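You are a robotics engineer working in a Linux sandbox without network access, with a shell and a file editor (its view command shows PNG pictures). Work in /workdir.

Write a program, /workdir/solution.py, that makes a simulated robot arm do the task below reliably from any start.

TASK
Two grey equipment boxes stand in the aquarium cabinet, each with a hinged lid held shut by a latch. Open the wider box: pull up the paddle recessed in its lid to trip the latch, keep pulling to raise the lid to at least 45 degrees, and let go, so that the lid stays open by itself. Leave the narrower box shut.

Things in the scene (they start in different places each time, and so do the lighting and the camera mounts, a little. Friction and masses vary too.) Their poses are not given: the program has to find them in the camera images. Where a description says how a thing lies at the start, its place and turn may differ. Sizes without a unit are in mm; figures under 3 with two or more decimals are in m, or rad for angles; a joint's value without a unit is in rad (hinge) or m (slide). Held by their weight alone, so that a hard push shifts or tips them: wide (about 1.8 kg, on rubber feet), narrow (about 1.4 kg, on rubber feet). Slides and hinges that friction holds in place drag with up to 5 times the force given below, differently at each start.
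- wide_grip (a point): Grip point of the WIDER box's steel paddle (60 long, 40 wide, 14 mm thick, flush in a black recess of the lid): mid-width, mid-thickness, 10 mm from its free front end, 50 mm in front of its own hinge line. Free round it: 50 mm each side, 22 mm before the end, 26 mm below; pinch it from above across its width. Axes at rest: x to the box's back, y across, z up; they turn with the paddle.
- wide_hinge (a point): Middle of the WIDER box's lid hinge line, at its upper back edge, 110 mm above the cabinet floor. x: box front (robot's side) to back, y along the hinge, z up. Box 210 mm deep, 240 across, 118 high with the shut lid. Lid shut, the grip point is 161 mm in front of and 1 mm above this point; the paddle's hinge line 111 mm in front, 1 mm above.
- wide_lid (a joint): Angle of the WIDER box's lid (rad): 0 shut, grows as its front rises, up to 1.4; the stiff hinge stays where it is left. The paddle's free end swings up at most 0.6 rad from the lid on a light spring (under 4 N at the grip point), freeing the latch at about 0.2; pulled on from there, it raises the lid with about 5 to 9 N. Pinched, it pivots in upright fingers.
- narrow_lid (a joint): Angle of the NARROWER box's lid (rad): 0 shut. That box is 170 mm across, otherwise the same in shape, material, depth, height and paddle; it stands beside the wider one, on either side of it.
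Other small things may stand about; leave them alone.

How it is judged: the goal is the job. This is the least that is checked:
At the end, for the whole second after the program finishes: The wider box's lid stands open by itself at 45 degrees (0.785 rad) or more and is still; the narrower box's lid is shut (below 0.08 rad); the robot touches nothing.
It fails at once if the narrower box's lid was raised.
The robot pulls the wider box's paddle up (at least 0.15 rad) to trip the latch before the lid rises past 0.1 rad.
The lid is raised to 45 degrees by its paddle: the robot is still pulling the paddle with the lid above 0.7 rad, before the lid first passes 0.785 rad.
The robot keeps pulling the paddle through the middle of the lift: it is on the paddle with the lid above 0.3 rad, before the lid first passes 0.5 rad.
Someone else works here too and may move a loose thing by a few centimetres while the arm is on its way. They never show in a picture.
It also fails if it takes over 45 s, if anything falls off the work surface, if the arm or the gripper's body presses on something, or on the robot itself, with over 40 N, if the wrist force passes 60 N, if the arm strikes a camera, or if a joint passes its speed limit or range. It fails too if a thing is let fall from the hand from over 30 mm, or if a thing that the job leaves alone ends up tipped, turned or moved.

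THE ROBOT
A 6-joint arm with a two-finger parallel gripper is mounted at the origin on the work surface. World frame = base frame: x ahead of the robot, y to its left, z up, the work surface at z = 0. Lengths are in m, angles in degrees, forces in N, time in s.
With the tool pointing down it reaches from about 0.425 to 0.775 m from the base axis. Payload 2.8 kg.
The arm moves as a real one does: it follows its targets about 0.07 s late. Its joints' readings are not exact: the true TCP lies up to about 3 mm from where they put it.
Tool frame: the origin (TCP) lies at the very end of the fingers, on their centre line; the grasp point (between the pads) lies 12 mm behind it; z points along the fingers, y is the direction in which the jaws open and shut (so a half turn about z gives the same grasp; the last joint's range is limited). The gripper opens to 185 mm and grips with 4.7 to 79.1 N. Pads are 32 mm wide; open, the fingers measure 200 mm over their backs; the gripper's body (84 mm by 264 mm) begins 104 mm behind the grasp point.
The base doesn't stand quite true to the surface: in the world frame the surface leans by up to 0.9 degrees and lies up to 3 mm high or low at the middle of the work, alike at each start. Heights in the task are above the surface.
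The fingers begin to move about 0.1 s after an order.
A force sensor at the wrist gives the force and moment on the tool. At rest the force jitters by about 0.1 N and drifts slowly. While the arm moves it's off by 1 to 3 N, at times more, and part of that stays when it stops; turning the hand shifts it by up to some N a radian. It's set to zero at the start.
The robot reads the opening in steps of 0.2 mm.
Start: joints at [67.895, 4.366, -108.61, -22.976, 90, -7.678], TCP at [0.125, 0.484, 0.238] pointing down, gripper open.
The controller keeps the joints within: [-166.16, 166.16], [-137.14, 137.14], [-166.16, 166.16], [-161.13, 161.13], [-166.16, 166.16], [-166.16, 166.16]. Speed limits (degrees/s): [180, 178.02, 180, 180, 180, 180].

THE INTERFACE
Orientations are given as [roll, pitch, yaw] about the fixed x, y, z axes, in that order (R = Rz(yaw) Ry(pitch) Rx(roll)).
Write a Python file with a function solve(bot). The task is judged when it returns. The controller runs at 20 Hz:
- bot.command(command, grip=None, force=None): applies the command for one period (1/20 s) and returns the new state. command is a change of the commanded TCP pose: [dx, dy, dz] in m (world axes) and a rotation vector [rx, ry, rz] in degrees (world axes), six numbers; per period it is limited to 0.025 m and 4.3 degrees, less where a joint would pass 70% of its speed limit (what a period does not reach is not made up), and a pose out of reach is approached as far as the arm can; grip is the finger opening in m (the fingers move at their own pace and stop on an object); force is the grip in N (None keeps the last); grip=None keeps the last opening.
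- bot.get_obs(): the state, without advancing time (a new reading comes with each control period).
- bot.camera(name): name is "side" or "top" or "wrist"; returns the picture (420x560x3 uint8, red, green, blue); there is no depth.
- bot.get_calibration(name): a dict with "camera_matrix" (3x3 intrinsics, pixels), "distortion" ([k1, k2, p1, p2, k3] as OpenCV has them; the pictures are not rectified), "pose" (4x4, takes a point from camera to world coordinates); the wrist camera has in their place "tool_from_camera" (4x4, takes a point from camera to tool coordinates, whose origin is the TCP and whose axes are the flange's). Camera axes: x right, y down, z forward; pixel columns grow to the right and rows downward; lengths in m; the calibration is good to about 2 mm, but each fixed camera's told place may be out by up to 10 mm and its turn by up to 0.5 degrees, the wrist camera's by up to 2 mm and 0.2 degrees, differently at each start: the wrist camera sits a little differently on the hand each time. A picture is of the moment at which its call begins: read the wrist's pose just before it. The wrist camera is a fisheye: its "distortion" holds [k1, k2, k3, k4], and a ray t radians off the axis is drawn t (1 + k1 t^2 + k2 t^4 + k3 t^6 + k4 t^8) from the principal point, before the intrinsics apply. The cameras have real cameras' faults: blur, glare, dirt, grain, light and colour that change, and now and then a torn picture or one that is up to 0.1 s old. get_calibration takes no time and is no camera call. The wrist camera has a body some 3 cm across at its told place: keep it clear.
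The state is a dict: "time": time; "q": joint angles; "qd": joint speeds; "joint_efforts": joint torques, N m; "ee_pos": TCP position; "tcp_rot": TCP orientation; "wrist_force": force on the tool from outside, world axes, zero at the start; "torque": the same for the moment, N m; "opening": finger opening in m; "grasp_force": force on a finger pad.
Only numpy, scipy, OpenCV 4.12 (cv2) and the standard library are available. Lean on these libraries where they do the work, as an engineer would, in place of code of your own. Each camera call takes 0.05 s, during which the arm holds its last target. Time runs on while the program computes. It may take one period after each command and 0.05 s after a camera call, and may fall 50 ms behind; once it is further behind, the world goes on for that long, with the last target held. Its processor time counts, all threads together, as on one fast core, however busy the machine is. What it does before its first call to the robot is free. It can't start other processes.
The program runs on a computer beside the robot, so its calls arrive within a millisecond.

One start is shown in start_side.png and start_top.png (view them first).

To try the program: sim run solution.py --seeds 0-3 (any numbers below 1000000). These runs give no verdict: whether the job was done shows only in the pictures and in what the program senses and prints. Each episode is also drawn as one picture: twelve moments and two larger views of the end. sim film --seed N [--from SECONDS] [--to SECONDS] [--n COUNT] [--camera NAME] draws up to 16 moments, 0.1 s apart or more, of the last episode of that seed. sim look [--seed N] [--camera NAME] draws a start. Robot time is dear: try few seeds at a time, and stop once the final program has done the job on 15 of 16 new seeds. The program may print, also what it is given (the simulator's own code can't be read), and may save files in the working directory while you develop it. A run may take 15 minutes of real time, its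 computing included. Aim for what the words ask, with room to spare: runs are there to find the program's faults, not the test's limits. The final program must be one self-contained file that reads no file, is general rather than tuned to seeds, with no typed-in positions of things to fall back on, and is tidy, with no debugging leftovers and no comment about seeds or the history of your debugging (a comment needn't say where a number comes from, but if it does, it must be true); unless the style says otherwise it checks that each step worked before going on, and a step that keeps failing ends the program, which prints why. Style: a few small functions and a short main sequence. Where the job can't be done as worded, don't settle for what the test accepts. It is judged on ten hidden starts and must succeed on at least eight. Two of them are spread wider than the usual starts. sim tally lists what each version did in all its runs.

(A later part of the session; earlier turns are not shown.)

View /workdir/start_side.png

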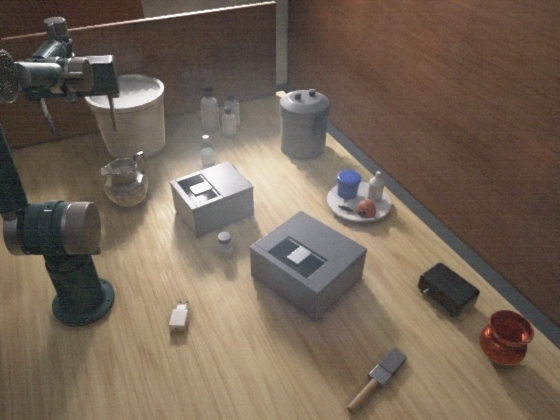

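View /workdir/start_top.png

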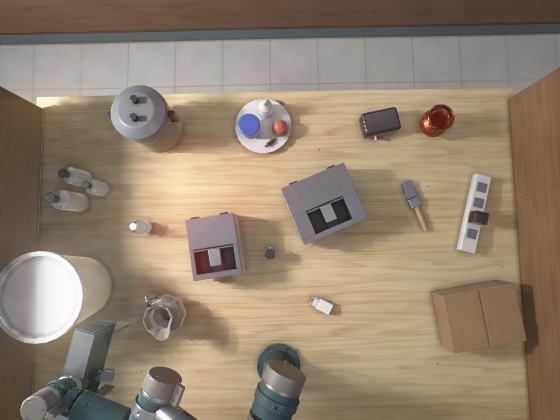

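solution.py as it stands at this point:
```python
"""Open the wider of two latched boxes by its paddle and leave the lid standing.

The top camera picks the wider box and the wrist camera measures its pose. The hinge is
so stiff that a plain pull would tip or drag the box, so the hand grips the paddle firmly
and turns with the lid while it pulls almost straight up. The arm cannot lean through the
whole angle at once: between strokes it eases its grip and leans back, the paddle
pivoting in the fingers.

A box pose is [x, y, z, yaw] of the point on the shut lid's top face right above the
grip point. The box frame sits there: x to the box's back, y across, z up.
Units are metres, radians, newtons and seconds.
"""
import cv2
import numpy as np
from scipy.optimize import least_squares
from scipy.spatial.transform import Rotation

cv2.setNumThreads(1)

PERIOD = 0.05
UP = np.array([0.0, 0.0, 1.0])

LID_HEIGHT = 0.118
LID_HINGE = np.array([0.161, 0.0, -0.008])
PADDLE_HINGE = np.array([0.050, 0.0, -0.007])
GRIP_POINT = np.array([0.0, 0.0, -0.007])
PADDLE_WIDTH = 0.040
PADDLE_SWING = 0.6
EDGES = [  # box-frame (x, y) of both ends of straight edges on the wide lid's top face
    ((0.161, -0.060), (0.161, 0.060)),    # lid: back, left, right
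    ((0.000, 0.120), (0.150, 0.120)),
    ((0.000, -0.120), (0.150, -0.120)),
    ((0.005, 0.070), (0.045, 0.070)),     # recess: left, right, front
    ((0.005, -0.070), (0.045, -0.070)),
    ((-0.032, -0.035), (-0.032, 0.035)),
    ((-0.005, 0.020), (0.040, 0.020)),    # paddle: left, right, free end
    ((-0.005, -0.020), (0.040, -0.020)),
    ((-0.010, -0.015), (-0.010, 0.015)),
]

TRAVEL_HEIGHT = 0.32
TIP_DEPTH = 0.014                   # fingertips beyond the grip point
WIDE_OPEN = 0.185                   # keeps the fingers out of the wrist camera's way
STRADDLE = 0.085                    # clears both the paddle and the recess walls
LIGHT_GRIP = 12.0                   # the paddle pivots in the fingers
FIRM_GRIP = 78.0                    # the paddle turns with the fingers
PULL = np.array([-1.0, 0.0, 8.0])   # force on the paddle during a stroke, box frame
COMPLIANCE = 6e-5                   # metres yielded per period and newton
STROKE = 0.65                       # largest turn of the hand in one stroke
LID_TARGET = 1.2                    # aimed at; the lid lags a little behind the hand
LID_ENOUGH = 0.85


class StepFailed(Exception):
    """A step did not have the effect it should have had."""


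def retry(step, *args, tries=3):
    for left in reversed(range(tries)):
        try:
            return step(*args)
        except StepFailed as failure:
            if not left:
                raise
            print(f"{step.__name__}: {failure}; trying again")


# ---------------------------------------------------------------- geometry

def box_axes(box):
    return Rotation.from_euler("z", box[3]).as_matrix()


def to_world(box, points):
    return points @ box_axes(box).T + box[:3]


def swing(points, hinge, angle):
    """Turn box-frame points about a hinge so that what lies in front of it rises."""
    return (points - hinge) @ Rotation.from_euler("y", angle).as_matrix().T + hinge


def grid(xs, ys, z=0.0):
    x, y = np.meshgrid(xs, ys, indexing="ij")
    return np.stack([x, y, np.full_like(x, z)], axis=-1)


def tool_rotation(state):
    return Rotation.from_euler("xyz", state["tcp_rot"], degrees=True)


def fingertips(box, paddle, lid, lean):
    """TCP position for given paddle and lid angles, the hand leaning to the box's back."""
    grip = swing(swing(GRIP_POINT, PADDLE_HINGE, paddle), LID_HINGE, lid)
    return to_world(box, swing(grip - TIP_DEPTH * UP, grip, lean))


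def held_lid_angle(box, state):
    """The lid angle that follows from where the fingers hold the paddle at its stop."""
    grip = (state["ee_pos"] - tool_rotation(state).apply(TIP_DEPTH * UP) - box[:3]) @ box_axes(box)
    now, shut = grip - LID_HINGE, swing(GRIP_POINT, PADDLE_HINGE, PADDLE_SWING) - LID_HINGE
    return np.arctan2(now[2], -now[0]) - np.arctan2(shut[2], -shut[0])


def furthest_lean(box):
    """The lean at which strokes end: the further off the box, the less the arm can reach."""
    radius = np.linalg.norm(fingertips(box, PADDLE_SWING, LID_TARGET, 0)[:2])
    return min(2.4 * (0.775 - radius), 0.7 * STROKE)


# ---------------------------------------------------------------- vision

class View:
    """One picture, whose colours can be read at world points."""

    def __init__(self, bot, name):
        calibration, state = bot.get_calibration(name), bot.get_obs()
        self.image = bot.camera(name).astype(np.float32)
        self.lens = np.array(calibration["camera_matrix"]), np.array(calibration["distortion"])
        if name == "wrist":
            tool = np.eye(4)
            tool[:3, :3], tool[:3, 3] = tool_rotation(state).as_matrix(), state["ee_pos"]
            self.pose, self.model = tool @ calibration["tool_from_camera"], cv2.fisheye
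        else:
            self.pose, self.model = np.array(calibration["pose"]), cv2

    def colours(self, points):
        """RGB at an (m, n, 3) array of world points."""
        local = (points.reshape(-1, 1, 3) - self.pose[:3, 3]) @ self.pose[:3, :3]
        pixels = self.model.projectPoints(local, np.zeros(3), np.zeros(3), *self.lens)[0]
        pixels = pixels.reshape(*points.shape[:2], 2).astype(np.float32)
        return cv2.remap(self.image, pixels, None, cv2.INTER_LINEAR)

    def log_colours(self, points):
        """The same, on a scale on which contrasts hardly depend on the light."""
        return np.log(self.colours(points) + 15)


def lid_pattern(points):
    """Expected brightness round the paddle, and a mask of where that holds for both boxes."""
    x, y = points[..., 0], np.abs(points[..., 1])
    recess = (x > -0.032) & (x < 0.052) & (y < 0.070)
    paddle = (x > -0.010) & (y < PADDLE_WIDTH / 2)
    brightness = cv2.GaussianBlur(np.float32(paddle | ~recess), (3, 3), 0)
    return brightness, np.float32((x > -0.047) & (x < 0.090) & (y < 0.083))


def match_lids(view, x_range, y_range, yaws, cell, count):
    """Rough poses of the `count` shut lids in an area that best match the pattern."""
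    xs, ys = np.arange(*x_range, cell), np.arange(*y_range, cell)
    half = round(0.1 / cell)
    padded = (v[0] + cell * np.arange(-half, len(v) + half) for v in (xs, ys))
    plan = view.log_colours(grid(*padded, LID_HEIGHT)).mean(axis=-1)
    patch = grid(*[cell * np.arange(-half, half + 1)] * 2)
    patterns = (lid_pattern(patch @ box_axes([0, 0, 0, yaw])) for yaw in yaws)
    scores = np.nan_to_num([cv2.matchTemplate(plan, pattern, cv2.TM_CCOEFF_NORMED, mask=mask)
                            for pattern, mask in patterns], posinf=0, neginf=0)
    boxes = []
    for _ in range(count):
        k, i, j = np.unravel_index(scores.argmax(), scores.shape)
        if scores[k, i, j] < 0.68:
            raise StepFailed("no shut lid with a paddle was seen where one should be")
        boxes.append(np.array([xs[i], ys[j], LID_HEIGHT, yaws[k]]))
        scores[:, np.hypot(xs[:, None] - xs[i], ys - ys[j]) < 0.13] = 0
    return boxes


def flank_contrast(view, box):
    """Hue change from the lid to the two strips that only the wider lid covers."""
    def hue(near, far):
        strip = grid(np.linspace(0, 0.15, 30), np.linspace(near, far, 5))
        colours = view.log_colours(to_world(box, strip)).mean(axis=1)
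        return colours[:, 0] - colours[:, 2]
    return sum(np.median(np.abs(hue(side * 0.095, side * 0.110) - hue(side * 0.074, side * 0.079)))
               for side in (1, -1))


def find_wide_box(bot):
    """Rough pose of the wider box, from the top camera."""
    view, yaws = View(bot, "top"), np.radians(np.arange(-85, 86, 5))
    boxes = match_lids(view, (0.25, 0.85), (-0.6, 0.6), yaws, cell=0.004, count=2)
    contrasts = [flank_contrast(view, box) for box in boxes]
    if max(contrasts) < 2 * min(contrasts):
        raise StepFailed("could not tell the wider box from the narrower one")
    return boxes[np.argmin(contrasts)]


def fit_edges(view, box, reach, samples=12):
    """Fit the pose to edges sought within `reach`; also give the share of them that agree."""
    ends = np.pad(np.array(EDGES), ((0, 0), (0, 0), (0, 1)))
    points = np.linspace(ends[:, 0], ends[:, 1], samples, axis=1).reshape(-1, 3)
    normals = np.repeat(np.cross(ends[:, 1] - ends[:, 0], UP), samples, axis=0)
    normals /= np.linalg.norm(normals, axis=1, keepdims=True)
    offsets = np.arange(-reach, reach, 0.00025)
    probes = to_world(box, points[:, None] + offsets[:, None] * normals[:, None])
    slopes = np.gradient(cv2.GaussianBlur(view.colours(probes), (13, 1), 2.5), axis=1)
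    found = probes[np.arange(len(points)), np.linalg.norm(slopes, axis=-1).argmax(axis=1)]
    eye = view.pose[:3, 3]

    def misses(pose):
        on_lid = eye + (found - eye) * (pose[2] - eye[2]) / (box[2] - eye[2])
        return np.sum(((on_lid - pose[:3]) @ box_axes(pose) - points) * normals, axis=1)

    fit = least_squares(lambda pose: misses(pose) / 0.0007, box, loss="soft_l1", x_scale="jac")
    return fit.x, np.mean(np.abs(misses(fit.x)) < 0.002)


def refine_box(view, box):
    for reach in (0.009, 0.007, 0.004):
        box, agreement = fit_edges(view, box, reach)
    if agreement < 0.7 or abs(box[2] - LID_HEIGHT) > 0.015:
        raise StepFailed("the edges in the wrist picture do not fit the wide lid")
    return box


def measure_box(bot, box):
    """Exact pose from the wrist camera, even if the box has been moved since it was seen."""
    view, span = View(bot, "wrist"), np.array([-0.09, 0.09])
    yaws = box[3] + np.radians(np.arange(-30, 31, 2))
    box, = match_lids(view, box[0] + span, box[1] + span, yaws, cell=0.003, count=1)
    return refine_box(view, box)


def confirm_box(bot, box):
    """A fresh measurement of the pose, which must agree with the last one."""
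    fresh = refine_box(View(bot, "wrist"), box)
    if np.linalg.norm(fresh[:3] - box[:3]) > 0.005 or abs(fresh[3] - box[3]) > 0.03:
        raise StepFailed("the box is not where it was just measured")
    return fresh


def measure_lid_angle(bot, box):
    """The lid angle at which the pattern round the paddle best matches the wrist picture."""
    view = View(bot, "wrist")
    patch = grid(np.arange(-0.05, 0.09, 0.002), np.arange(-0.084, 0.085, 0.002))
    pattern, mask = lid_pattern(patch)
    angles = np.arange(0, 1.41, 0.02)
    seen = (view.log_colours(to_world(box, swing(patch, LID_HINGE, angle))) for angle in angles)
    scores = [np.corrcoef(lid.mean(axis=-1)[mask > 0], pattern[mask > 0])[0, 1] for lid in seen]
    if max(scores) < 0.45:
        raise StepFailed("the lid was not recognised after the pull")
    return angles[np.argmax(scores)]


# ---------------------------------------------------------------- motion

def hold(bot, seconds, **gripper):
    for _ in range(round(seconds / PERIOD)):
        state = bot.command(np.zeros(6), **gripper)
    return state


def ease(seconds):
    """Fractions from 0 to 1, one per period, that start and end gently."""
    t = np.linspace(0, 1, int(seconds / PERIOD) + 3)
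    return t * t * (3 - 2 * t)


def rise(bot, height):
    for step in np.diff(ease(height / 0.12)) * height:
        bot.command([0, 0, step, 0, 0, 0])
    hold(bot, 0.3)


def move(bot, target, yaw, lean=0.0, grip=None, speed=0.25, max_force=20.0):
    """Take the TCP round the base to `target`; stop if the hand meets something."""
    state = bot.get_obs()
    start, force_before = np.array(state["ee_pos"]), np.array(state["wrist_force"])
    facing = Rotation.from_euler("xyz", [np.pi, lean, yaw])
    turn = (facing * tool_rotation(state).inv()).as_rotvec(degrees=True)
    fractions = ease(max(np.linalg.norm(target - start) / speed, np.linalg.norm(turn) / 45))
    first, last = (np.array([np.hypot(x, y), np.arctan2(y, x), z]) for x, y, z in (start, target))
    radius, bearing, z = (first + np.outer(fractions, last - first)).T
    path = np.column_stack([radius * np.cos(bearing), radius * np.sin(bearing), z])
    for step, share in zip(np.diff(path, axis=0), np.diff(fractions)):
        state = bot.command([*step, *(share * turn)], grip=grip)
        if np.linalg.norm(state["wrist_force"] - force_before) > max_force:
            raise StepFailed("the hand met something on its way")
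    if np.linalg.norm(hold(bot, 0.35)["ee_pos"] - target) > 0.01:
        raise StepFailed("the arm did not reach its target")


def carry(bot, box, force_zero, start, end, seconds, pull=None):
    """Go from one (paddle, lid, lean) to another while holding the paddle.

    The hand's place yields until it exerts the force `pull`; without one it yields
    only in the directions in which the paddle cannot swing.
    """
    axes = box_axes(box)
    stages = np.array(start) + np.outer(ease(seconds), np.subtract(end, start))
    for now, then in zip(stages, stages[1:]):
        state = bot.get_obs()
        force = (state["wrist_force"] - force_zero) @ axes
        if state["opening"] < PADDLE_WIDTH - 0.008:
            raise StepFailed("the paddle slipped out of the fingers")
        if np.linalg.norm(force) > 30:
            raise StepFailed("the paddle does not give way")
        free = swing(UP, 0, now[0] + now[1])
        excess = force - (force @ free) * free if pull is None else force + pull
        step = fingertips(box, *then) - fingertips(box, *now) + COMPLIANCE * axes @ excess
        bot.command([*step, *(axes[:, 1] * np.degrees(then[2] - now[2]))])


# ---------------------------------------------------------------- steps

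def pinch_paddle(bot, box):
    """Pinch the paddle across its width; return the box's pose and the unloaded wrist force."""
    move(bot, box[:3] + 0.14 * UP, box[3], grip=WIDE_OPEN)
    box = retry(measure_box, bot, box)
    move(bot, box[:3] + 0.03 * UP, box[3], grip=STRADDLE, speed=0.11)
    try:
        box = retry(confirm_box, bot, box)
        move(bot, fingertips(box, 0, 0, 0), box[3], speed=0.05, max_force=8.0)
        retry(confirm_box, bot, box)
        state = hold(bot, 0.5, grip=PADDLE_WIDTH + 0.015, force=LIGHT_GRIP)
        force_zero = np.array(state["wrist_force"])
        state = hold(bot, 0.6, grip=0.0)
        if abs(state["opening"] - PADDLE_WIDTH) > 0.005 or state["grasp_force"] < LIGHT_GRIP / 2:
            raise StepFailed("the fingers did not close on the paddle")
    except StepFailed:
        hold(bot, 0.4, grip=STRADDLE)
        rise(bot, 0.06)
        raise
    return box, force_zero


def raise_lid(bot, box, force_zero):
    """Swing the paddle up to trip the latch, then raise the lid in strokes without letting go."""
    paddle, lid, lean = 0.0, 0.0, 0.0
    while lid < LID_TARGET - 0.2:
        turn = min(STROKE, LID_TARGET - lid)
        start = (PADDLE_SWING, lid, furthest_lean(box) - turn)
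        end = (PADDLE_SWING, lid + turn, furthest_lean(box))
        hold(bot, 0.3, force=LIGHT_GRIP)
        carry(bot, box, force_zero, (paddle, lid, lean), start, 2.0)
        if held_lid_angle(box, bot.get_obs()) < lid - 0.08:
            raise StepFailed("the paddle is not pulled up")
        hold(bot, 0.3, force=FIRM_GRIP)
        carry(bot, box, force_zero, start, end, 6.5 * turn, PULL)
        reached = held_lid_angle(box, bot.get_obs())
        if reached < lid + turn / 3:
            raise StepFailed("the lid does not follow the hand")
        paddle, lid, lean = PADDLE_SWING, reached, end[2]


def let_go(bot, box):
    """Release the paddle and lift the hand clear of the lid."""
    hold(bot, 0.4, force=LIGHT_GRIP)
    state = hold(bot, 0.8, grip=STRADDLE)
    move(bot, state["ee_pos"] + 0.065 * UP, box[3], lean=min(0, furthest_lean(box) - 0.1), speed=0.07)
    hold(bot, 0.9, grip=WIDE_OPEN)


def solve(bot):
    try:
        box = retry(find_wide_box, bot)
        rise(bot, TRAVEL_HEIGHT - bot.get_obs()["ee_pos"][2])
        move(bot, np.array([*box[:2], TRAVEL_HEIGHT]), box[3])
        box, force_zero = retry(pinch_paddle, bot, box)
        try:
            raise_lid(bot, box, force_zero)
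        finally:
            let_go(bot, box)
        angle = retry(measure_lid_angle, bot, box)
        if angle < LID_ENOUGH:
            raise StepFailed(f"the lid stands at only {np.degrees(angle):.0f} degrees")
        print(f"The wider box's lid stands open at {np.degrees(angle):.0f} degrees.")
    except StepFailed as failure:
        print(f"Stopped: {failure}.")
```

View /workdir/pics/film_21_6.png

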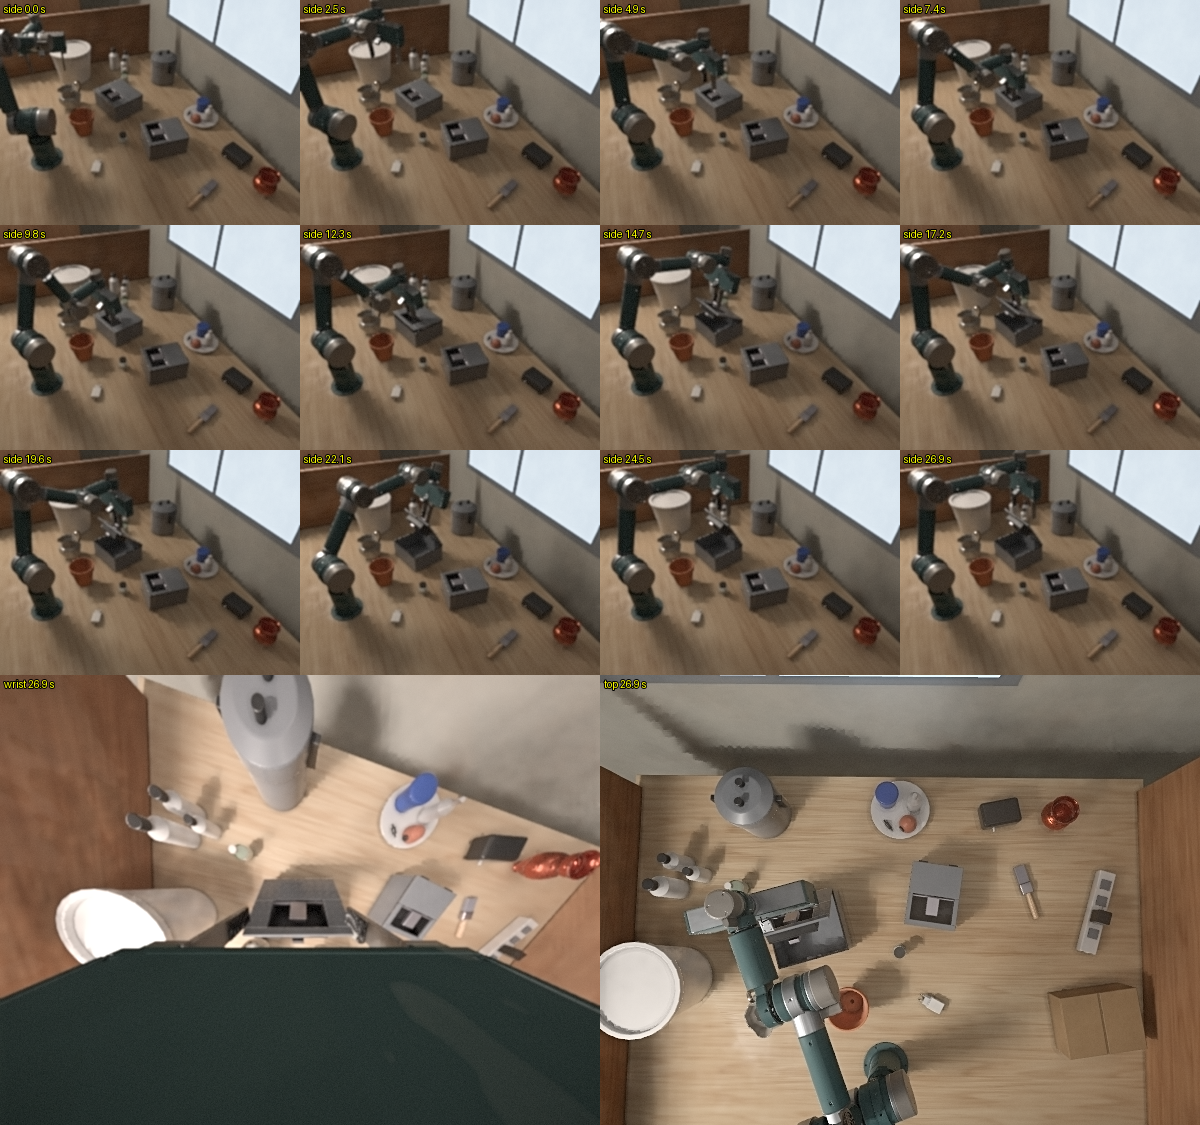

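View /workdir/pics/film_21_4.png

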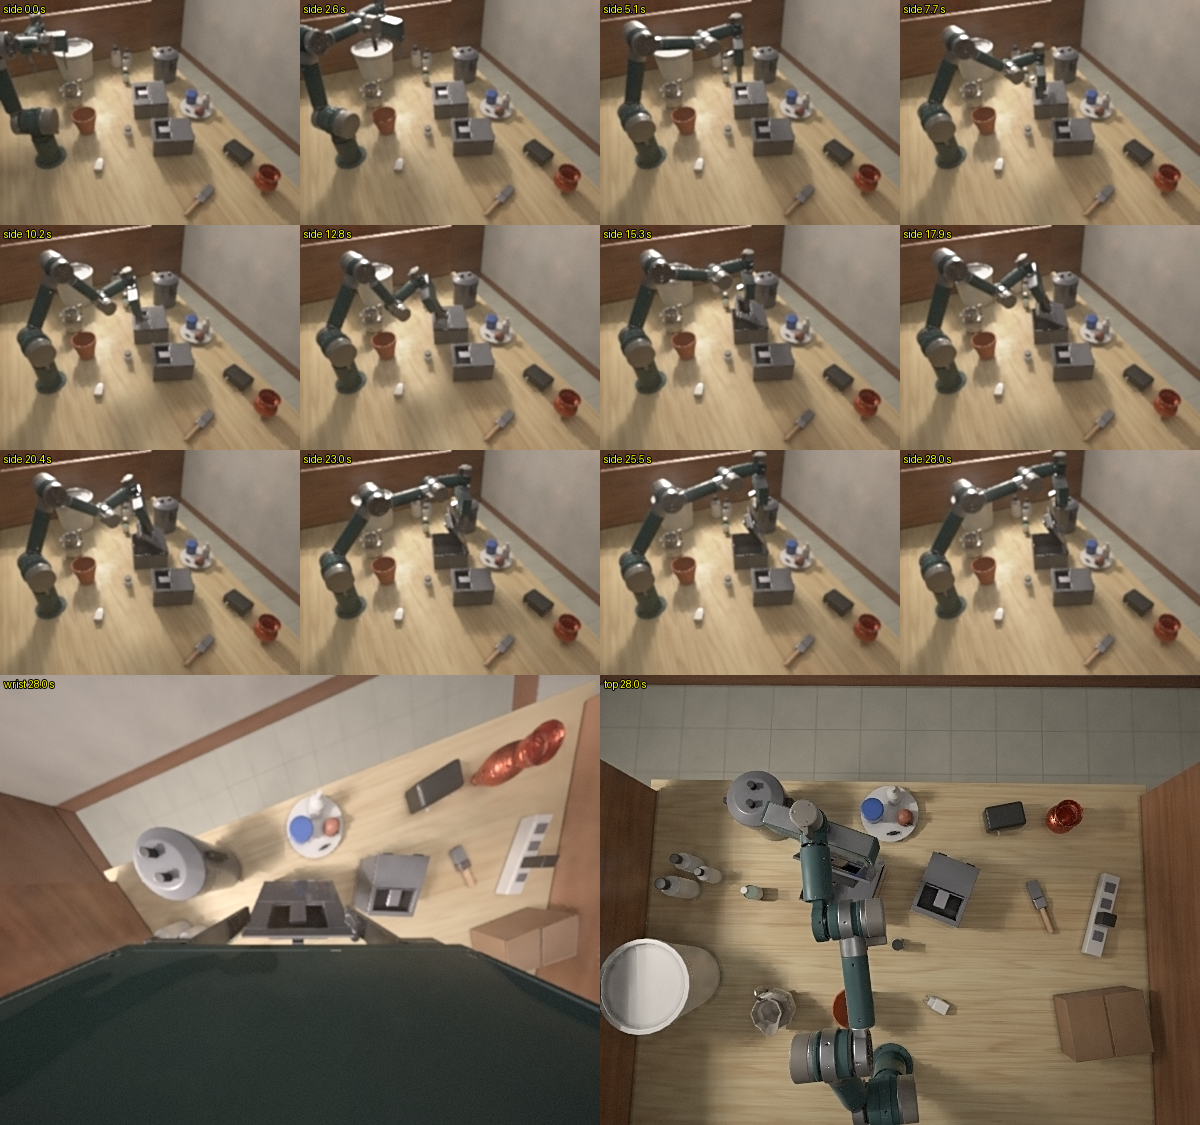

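```bash
cd /workdir; cat > dev7.py <<'E'
from solution import *
import solution,pickle,glob
rng=np.random.default_rng(0)
for f in sorted(glob.glob('d_*.pkl')):
    b,ds=pickle.load(open(f,'rb'));V=[]
    for d in ds[1:4]:
        v=View.__new__(View);v.image=d['image'].astype('f4');v.pose=d['pose'];v.lens=d['K'],d['D'];v.model=cv2.fisheye;V.append(v)
    solution.View=lambda *a:V[0]
    t=measure_box(None,b);e=[]
    for _ in range(15):
        e.append(np.abs(measure_box(None,t+rng.uniform(-1,1,4)*[.07,.07,0,.4])-t))
    print('search err',np.max(e,0))
    solution.View=lambda *a:V[2];confirm_box(None,t);bad=[]
    for r in (.012,.016,.02,.024,.03,.04,.05):
        for a in np.radians(np.arange(0,360,15)):
            p=t.copy();p[:3]=to_world(t,r*np.array([np.cos(a),np.sin(a),0]))
            try: confirm_box(None,p);bad.append((r,round(np.degrees(a))))
            except StepFailed: pass
    print('false accepts',bad)
E
python3 dev7.py
python3 - <<'E'
s=open('solution.py').read()
s=s.replace('''def fit_edges(view, box, reach, samples=12):
    """Fit the pose to edges sought within `reach`; also give the share of them that agree."""''','''def fit_edges(view, box, reach=0.008, samples=12):
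    """Fit the pose to edges sought within `reach`; also give the share of each that agrees."""''')
s=s.replace("return fit.x, np.mean(np.abs(misses(fit.x)) < 0.002)","return fit.x, np.mean(np.abs(misses(fit.x)).reshape(-1, samples) < 0.0025, axis=1)")
s=s.replace('''def refine_box(view, box):
    for reach in (0.009, 0.007, 0.004):
        box, agreement = fit_edges(view, box, reach)
    if agreement < 0.7 or abs''','''def refine_box(view, box):
    """Fit the edges. The back edge must be among them: the front ones look alike."""
    for _ in range(4):
        box, agreement = fit_edges(view, box)
    if agreement.mean() < 0.7 or agreement[0] < 0.55 or abs''')
s=s.replace("0.775 - radius), 0.7 * STROKE)","0.775 - radius), STROKE)").replace("start, 2.0)","start, 2.5)")
open('solution.py','w').write(s)
E
python3 dev7.py
```

```text
search err [9.57575344e-05 4.16244656e-05 1.45578592e-04 4.15518097e-04]
false accepts [(0.012, 0), (0.012, 15), (0.012, 75), (0.012, 90), (0.012, 105), (0.012, 345), (0.016, 0), (0.016, 15), (0.016, 345), (0.02, 0), (0.02, 90), (0.02, 180), (0.024, 0), (0.024, 180), (0.04, 0), (0.04, 45), (0.04, 180), (0.05, 75), (0.05, 270), (0.05, 285)]
search err [3.08541796e-05 4.53609145e-05 7.94045443e-05 4.44439320e-04]
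false accepts [(0.012, 0), (0.012, 90), (0.016, 0), (0.016, 15), (0.016, 90), (0.016, 180), (0.016, 345), (0.02, 0), (0.02, 75), (0.02, 165), (0.02, 180), (0.024, 0), (0.024, 180), (0.024, 210), (0.03, 0), (0.03, 90), (0.03, 315), (0.04, 0), (0.04, 90), (0.04, 120), (0.04, 180), (0.05, 75), (0.05, 90), (0.05, 270), (0.05, 285)]
search err [7.46731418e-05 4.60411626e-05 1.76526550e-04 4.26076945e-04]
false accepts []
search err [4.39262800e-05 3.82146764e-05 8.33387601e-05 5.74570980e-04]
false accepts []
```

```bash
cd /workdir; cat solution.py tail.py > exp.py; cat >> exp.py <<'E'
_f=find_wide_box
def find_wide_box(bot): return _f(bot)+[.035,-.03,0,.15]
_m=measure_box
def measure_box(bot,box):
    r=_m(bot,box)
    if bot.get_obs()['time']<8: r=r+[-.025,.015,0,0]
    return r
E
sim run exp.py --seeds 1; sim run exp.py --seeds 9
```

```text
seed 1: stopped at 6.16 s: the program stopped with an error, or used up its computing time (6.16 s, 0.41 s of it while the program computed)
  peaks (forces smoothed over 0.04 s; joint_speed as a share of its limit): {'wrist_N': 4.42, 'joint_speed': 0.32}
  printed:
    Traceback (most recent call last):
      File "/workdir/exp.py", line 360, in solve
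        box, force_zero = retry(pinch_paddle, bot, box)
                          ~~~~~^^^^^^^^^^^^^^^^^^^^^^^^
      File "/workdir/exp.py", line 61, in retry
        return step(*args)
      File "/workdir/exp.py", line 310, in pinch_paddle
        box = retry(measure_box, bot, box)
      File "/workdir/exp.py", line 61, in retry
        return step(*args)
      File "/workdir/exp.py", line 404, in measure_box
        r=_m(bot,box)
      File "/workdir/exp.py", line 376, in g
        r=f(*a,**k); after(r,*a); return r
                     ~~~~~^^^^^^
      File "/workdir/exp.py", line 381, in <lambda>
        _wrap('measure_box',lambda r,b,x:print('wrist d',r-x,round(AG[-1],2),b.get_obs()['time']))
                                                             ~~~~~^^^^^^^^^^
    TypeError: type numpy.ndarray doesn't define __round__ method
    top [ 0.566 -0.22   0.118  0.785] r0 0.607 lean 0.25
seed 1 drawn, picture: /workdir/pics/film_22_1.png
1 run
seed 9: stopped at 6.08 s: the program stopped with an error, or used up its computing time (6.08 s, 0.38 s of it while the program computed)
  peaks (forces smoothed over 0.04 s; joint_speed as a share of its limit): {'wrist_N': 4.49, 'joint_speed': 0.31}
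  printed:
    Traceback (most recent call last):
      File "/workdir/exp.py", line 360, in solve
        box, force_zero = retry(pinch_paddle, bot, box)
                          ~~~~~^^^^^^^^^^^^^^^^^^^^^^^^
      File "/workdir/exp.py", line 61, in retry
        return step(*args)
      File "/workdir/exp.py", line 310, in pinch_paddle
        box = retry(measure_box, bot, box)
      File "/workdir/exp.py", line 61, in retry
        return step(*args)
      File "/workdir/exp.py", line 404, in measure_box
        r=_m(bot,box)
      File "/workdir/exp.py", line 376, in g
        r=f(*a,**k); after(r,*a); return r
                     ~~~~~^^^^^^
      File "/workdir/exp.py", line 381, in <lambda>
        _wrap('measure_box',lambda r,b,x:print('wrist d',r-x,round(AG[-1],2),b.get_obs()['time']))
                                                             ~~~~~^^^^^^^^^^
    TypeError: type numpy.ndarray doesn't define __round__ method
    top [ 0.49  -0.252  0.118  0.   ] r0 0.551 lean 0.25
seed 9 drawn, picture: /workdir/pics/film_23_9.png
1 run
```

```bash
cd /workdir; sed -i 's/round(AG\[-1\],2)/AG[-1].round(2)/' tail.py exp.py; sim run exp.py --seeds 1
```

```text
seed 1: ran (34.11 s, 0.46 s of it while the program computed)
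  peaks (forces smoothed over 0.04 s; joint_speed as a share of its limit): {'wrist_N': 20.73, 'joint_speed': 0.44}
  printed:
    top [ 0.566 -0.22   0.118  0.785] r0 0.607 lean 0.25
    wrist d [-0.028  0.013  0.003 -0.171] [0.83 1.   1.   1.   1.   1.   1.   1.   1.  ] 6.2083
    confirm_box: the edges in the wrist picture do not fit the wide lid; trying again
    confirm_box: the edges in the wrist picture do not fit the wide lid; trying again
    pinch_paddle: the edges in the wrist picture do not fit the wide lid; trying again
    wrist d [-0.029  0.013  0.002 -0.17 ] [0.83 1.   1.   1.   1.   1.   1.   1.   1.  ] 10.0083
    confirm d [0.498 0.446 0.433 0.001] [0.92 1.   1.   1.   1.   1.   1.   1.   1.  ]
    confirm d [ 0.142  0.005 -0.109  1.007] [0.83 1.   1.   1.   1.   0.92 1.   1.   1.  ]
    carry [ 0.6   0.   -0.43] held 0.0 F mean [-2.   0.1 -5.7] min [-6.  -3.4 -7.2] max [ 1.9  2.5 -0.6] q3 -107 back [-2.7 -4.  -3.5]
    carry [0.6  0.65 0.22] held 0.56 F mean [ -0.8   0.  -10.1] min [ -4.1  -4.2 -13.4] max [ 5.2  3.4 -6.3] q3 -75 back [-3.5 -3.5 -3.5]
    carry [ 0.6   0.56 -0.42] held 0.56 F mean [-6.1  0.8 -1.6] min [-11.1  -5.5  -8.5] max [ 1.8 15.5 14.9] q3 -99 back [-2.5 -4.2 -3.7]
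    carry [0.6  1.2  0.22] held 1.07 F mean [-2.6 -0.2 -9.8] min [ -5.9  -4.9 -16.2] max [ 1.9  2.6 -3.9] q3 -57 back [-0.2 10.  -0.2]
    back [-0.7 -3.7 -0.5] F [-0.949 -0.231  0.082]
    The wider box's lid stands open at 57 degrees.
seed 1 drawn, picture: /workdir/pics/film_24_1.png
1 run
```

```bash
cd /workdir; sed -i 's/((0.161, -0.060), (0.161, 0.060))/((0.161, -0.050), (0.161, 0.050))/; s/np.linalg.norm(force) > 30/np.linalg.norm(force) > 38/' solution.py; python3 dev7.py; sim run solution.py --seeds 100-105
```

```text
search err [7.62328107e-05 4.11194113e-05 1.15924186e-04 5.31491022e-04]
false accepts [(0.012, 0), (0.012, 15), (0.012, 345), (0.016, 0), (0.016, 15), (0.016, 345)]
search err [3.12749710e-05 2.77994071e-05 4.55017489e-05 2.36691513e-04]
false accepts []
seed 100: ran (28.74 s, 0.44 s of it while the program computed)
  peaks (forces smoothed over 0.04 s; joint_speed as a share of its limit): {'wrist_N': 15.84, 'joint_speed': 0.31}
  printed:
    The wider box's lid stands open at 55 degrees.
seed 101: ran (29.56 s, 0.46 s of it while the program computed)
  peaks (forces smoothed over 0.04 s; joint_speed as a share of its limit): {'wrist_N': 17.68, 'joint_speed': 0.32}
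  printed:
    The wider box's lid stands open at 60 degrees.
seed 102: ran (28.72 s, 0.42 s of it while the program computed)
  peaks (forces smoothed over 0.04 s; joint_speed as a share of its limit): {'wrist_N': 17.3, 'joint_speed': 0.34}
  printed:
    The wider box's lid stands open at 56 degrees.
seed 103: ran (29.65 s, 0.45 s of it while the program computed)
  peaks (forces smoothed over 0.04 s; joint_speed as a share of its limit): {'wrist_N': 18.73, 'joint_speed': 0.31}
  printed:
    The wider box's lid stands open at 61 degrees.
seed 104: ran (28.53 s, 0.43 s of it while the program computed)
  peaks (forces smoothed over 0.04 s; joint_speed as a share of its limit): {'wrist_N': 19.08, 'joint_speed': 0.31}
  printed:
    The wider box's lid stands open at 60 degrees.
seed 105: ran (28.08 s, 0.43 s of it while the program computed)
  peaks (forces smoothed over 0.04 s; joint_speed as a share of its limit): {'wrist_N': 16.33, 'joint_speed': 0.31}
  printed:
    The wider box's lid stands open at 61 degrees.
seed 100 drawn, picture: /workdir/pics/film_30_100.png
seed 101 drawn, picture: /workdir/pics/film_30_101.png
seed 102 drawn, picture: /workdir/pics/film_30_102.png
seed 103 drawn, picture: /workdir/pics/film_30_103.png
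seed 104 drawn, picture: /workdir/pics/film_30_104.png
seed 105 drawn, picture: /workdir/pics/film_30_105.png
6 run
```

```bash
cd /workdir; sim run solution.py --seeds 106-110; sim run solution.py --seeds 111-115
```

```text
seed 106: ran (30.13 s, 0.48 s of it while the program computed)
  peaks (forces smoothed over 0.04 s; joint_speed as a share of its limit): {'wrist_N': 21.31, 'joint_speed': 0.33}
  printed:
    The wider box's lid stands open at 58 degrees.
seed 107: ran (28.72 s, 0.47 s of it while the program computed)
  peaks (forces smoothed over 0.04 s; joint_speed as a share of its limit): {'wrist_N': 16.76, 'joint_speed': 0.32}
  printed:
    The wider box's lid stands open at 60 degrees.
seed 108: ran (28.14 s, 0.49 s of it while the program computed)
  peaks (forces smoothed over 0.04 s; joint_speed as a share of its limit): {'wrist_N': 16.57, 'joint_speed': 0.31}
  printed:
    The wider box's lid stands open at 61 degrees.
seed 109: ran (29.98 s, 0.48 s of it while the program computed)
  peaks (forces smoothed over 0.04 s; joint_speed as a share of its limit): {'wrist_N': 19.24, 'joint_speed': 0.31}
  printed:
    The wider box's lid stands open at 60 degrees.
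seed 110: ran (29.32 s, 0.47 s of it while the program computed)
  peaks (forces smoothed over 0.04 s; joint_speed as a share of its limit): {'wrist_N': 16.15, 'joint_speed': 0.34}
  printed:
    The wider box's lid stands open at 57 degrees.
seed 106 drawn, picture: /workdir/pics/film_35_106.png
seed 107 drawn, picture: /workdir/pics/film_35_107.png
seed 108 drawn, picture: /workdir/pics/film_35_108.png
seed 109 drawn, picture: /workdir/pics/film_35_109.png
seed 110 drawn, picture: /workdir/pics/film_35_110.png
5 run
seed 111: ran (28.29 s, 0.44 s of it while the program computed)
  peaks (forces smoothed over 0.04 s; joint_speed as a share of its limit): {'wrist_N': 18.28, 'joint_speed': 0.33}
  printed:
    The wider box's lid stands open at 61 degrees.
seed 112: ran (28.59 s, 0.44 s of it while the program computed)
  peaks (forces smoothed over 0.04 s; joint_speed as a share of its limit): {'wrist_N': 20.96, 'joint_speed': 0.31}
  printed:
    The wider box's lid stands open at 61 degrees.
seed 113: ran (28.13 s, 0.48 s of it while the program computed)
  peaks (forces smoothed over 0.04 s; joint_speed as a share of its limit): {'wrist_N': 19.7, 'joint_speed': 0.34}
  printed:
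    The wider box's lid stands open at 60 degrees.
seed 114: ran (29.51 s, 0.51 s of it while the program computed)
  peaks (forces smoothed over 0.04 s; joint_speed as a share of its limit): {'wrist_N': 18.06, 'joint_speed': 0.34}
  printed:
    The wider box's lid stands open at 60 degrees.
seed 115: ran (29.53 s, 0.43 s of it while the program computed)
  peaks (forces smoothed over 0.04 s; joint_speed as a share of its limit): {'wrist_N': 18.99, 'joint_speed': 0.34}
  printed:
    The wider box's lid stands open at 60 degrees.
seed 111 drawn, picture: /workdir/pics/film_40_111.png
seed 112 drawn, picture: /workdir/pics/film_40_112.png
seed 113 drawn, picture: /workdir/pics/film_40_113.png
seed 114 drawn, picture: /workdir/pics/film_40_114.png
seed 115 drawn, picture: /workdir/pics/film_40_115.png
5 run
```

```bash
cd /workdir; python3 -c "
import cv2,numpy as np,glob
T=[]
for s in range(100,116):
    im=cv2.imread(glob.glob(f'pics/film_*_{s}.png')[0])
    a=cv2.resize(im[20:200,30:300],None,fx=1.5,fy=1.5);b=cv2.resize(im[470:650,930:1200],None,fx=1.5,fy=1.5);c=cv2.resize(im[740:1040,700:1100],(360,270))
    t=np.hstack([a,b,c]);cv2.putText(t,str(s),(5,20),0,.7,(0,255,255),2);T.append(t)
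for k in (0,1): cv2.imwrite(f'm{k}.png',np.vstack([np.hstack(T[8*k+i:8*k+i+2]) for i in (0,2,4,6)]))
"; sim tally; grep -n -i "dbg\|seed\|pickle" solution.py; awk 'length>105' solution.py
```

View /workdir/m0.png

View /workdir/m1.png

```text
version 1, probe.py: 1 runs, on seeds 0; peak wrist force 0 N, highest fall 0 mm, largest shift of a thing to be left alone 0 mm
version 2, probe.py: 2 runs, on seeds 1-2; peak wrist force 4 N, highest fall 0 mm, largest shift of a thing to be left alone 0 mm
version 3, solution.py: 2 runs, on seeds 1-2; peak wrist force 17 N, highest fall 1 mm, largest shift of a thing to be left alone 0 mm
version 4, exp.py: 2 runs, on seeds 1-2; peak wrist force 13 N, highest fall 1 mm, largest shift of a thing to be left alone 0 mm
version 5, solution.py: 2 runs, on seeds 1-2; peak wrist force 15 N, highest fall 3 mm, largest shift of a thing to be left alone 0 mm
version 6, solution.py: 2 runs, on seeds 1-2; peak wrist force 17 N, highest fall 0 mm, largest shift of a thing to be left alone 0 mm
version 7, exp.py: 6 runs, on seeds 3-8; peak wrist force 6 N, highest fall 0 mm, largest shift of a thing to be left alone 0 mm
version 8, exp.py: 4 runs, on seeds 4-7; peak wrist force 18 N, highest fall 0 mm, largest shift of a thing to be left alone 0 mm
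version 9, exp.py: 2 runs, on seeds 1,9; peak wrist force 4 N, highest fall 0 mm, largest shift of a thing to be left alone 0 mm
version 10, exp.py: 1 runs, on seeds 1; peak wrist force 21 N, highest fall 0 mm, largest shift of a thing to be left alone 0 mm
version 11, solution.py as it stands: 16 runs, on seeds 100-115; peak wrist force 21 N, highest fall 0 mm, largest shift of a thing to be left alone 0 mm
```

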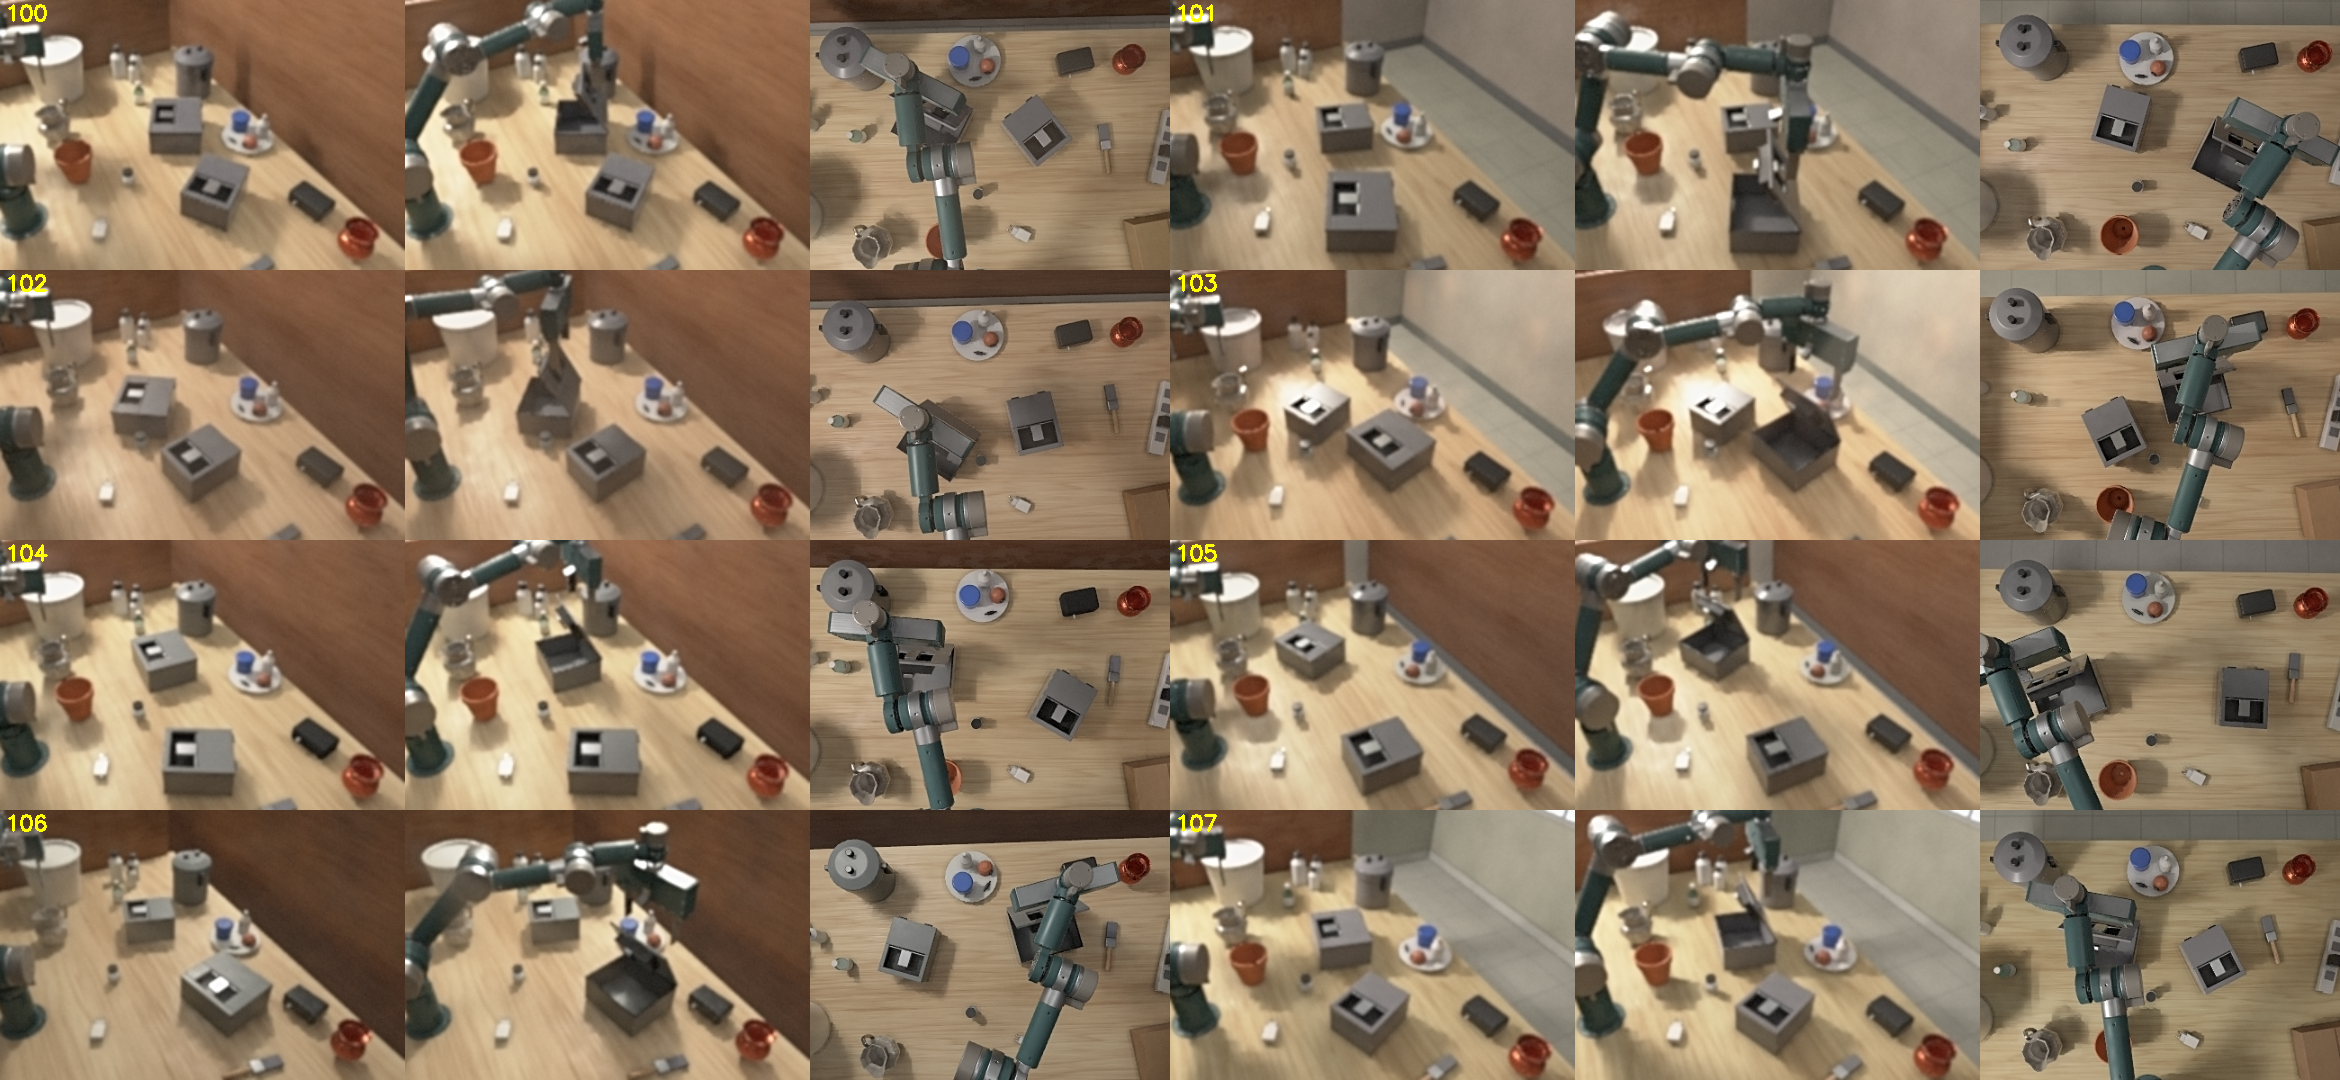

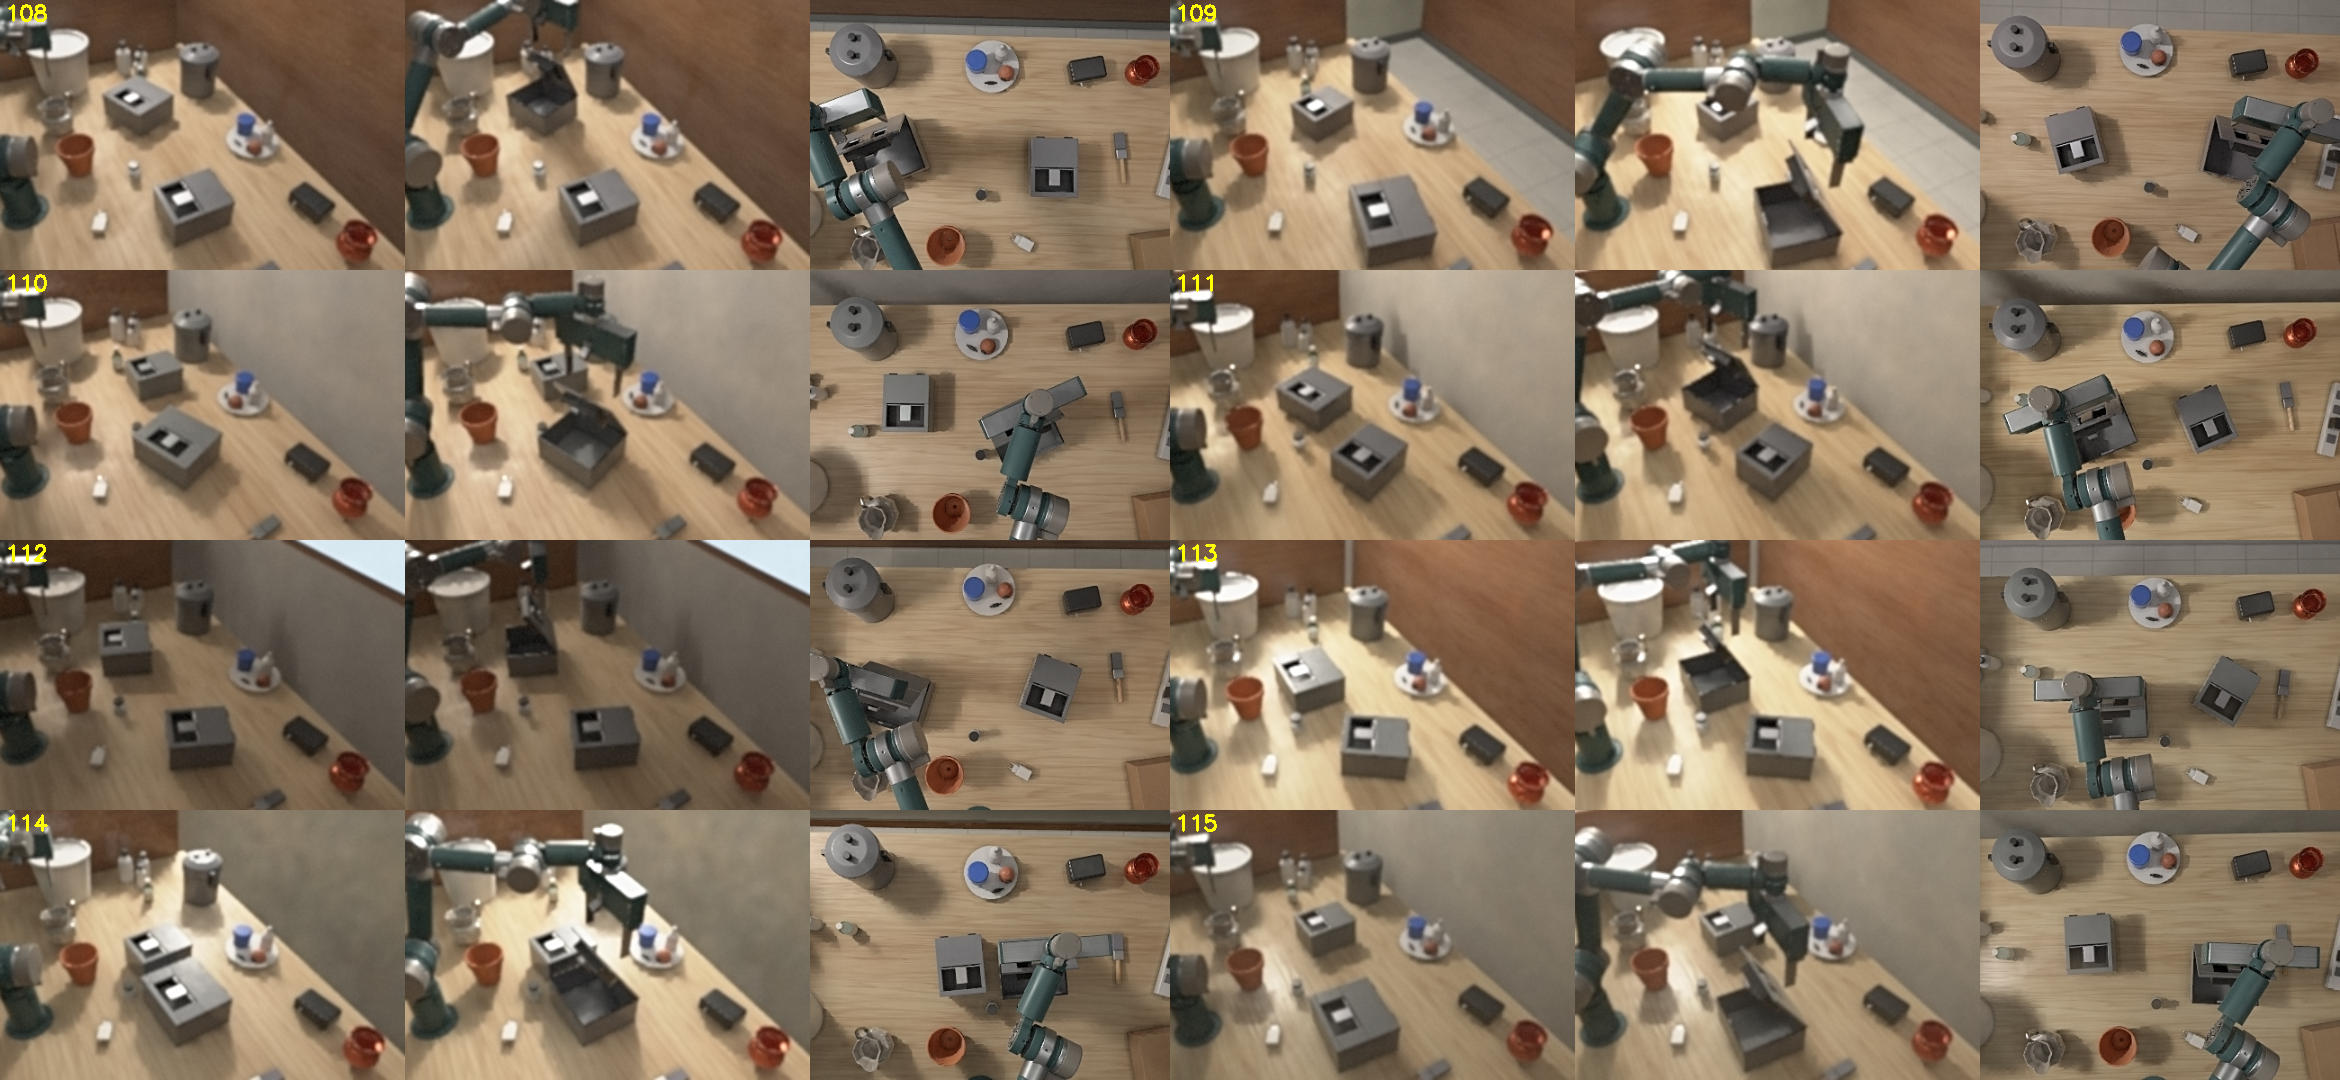

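```bash
cd /workdir; mkdir -p dev; mv ana.py base.py dev?.py exp.py kin.py probe.py tail.py *.pkl m*.png dev/; rm -rf __pycache__; ls; sim tally | tail -1
```

```text
dev
pics
solution.py
start_side.png
start_top.png
version 11, solution.py as it stands: 16 runs, on seeds 100-115; peak wrist force 21 N, highest fall 0 mm, largest shift of a thing to be left alone 0 mm
```

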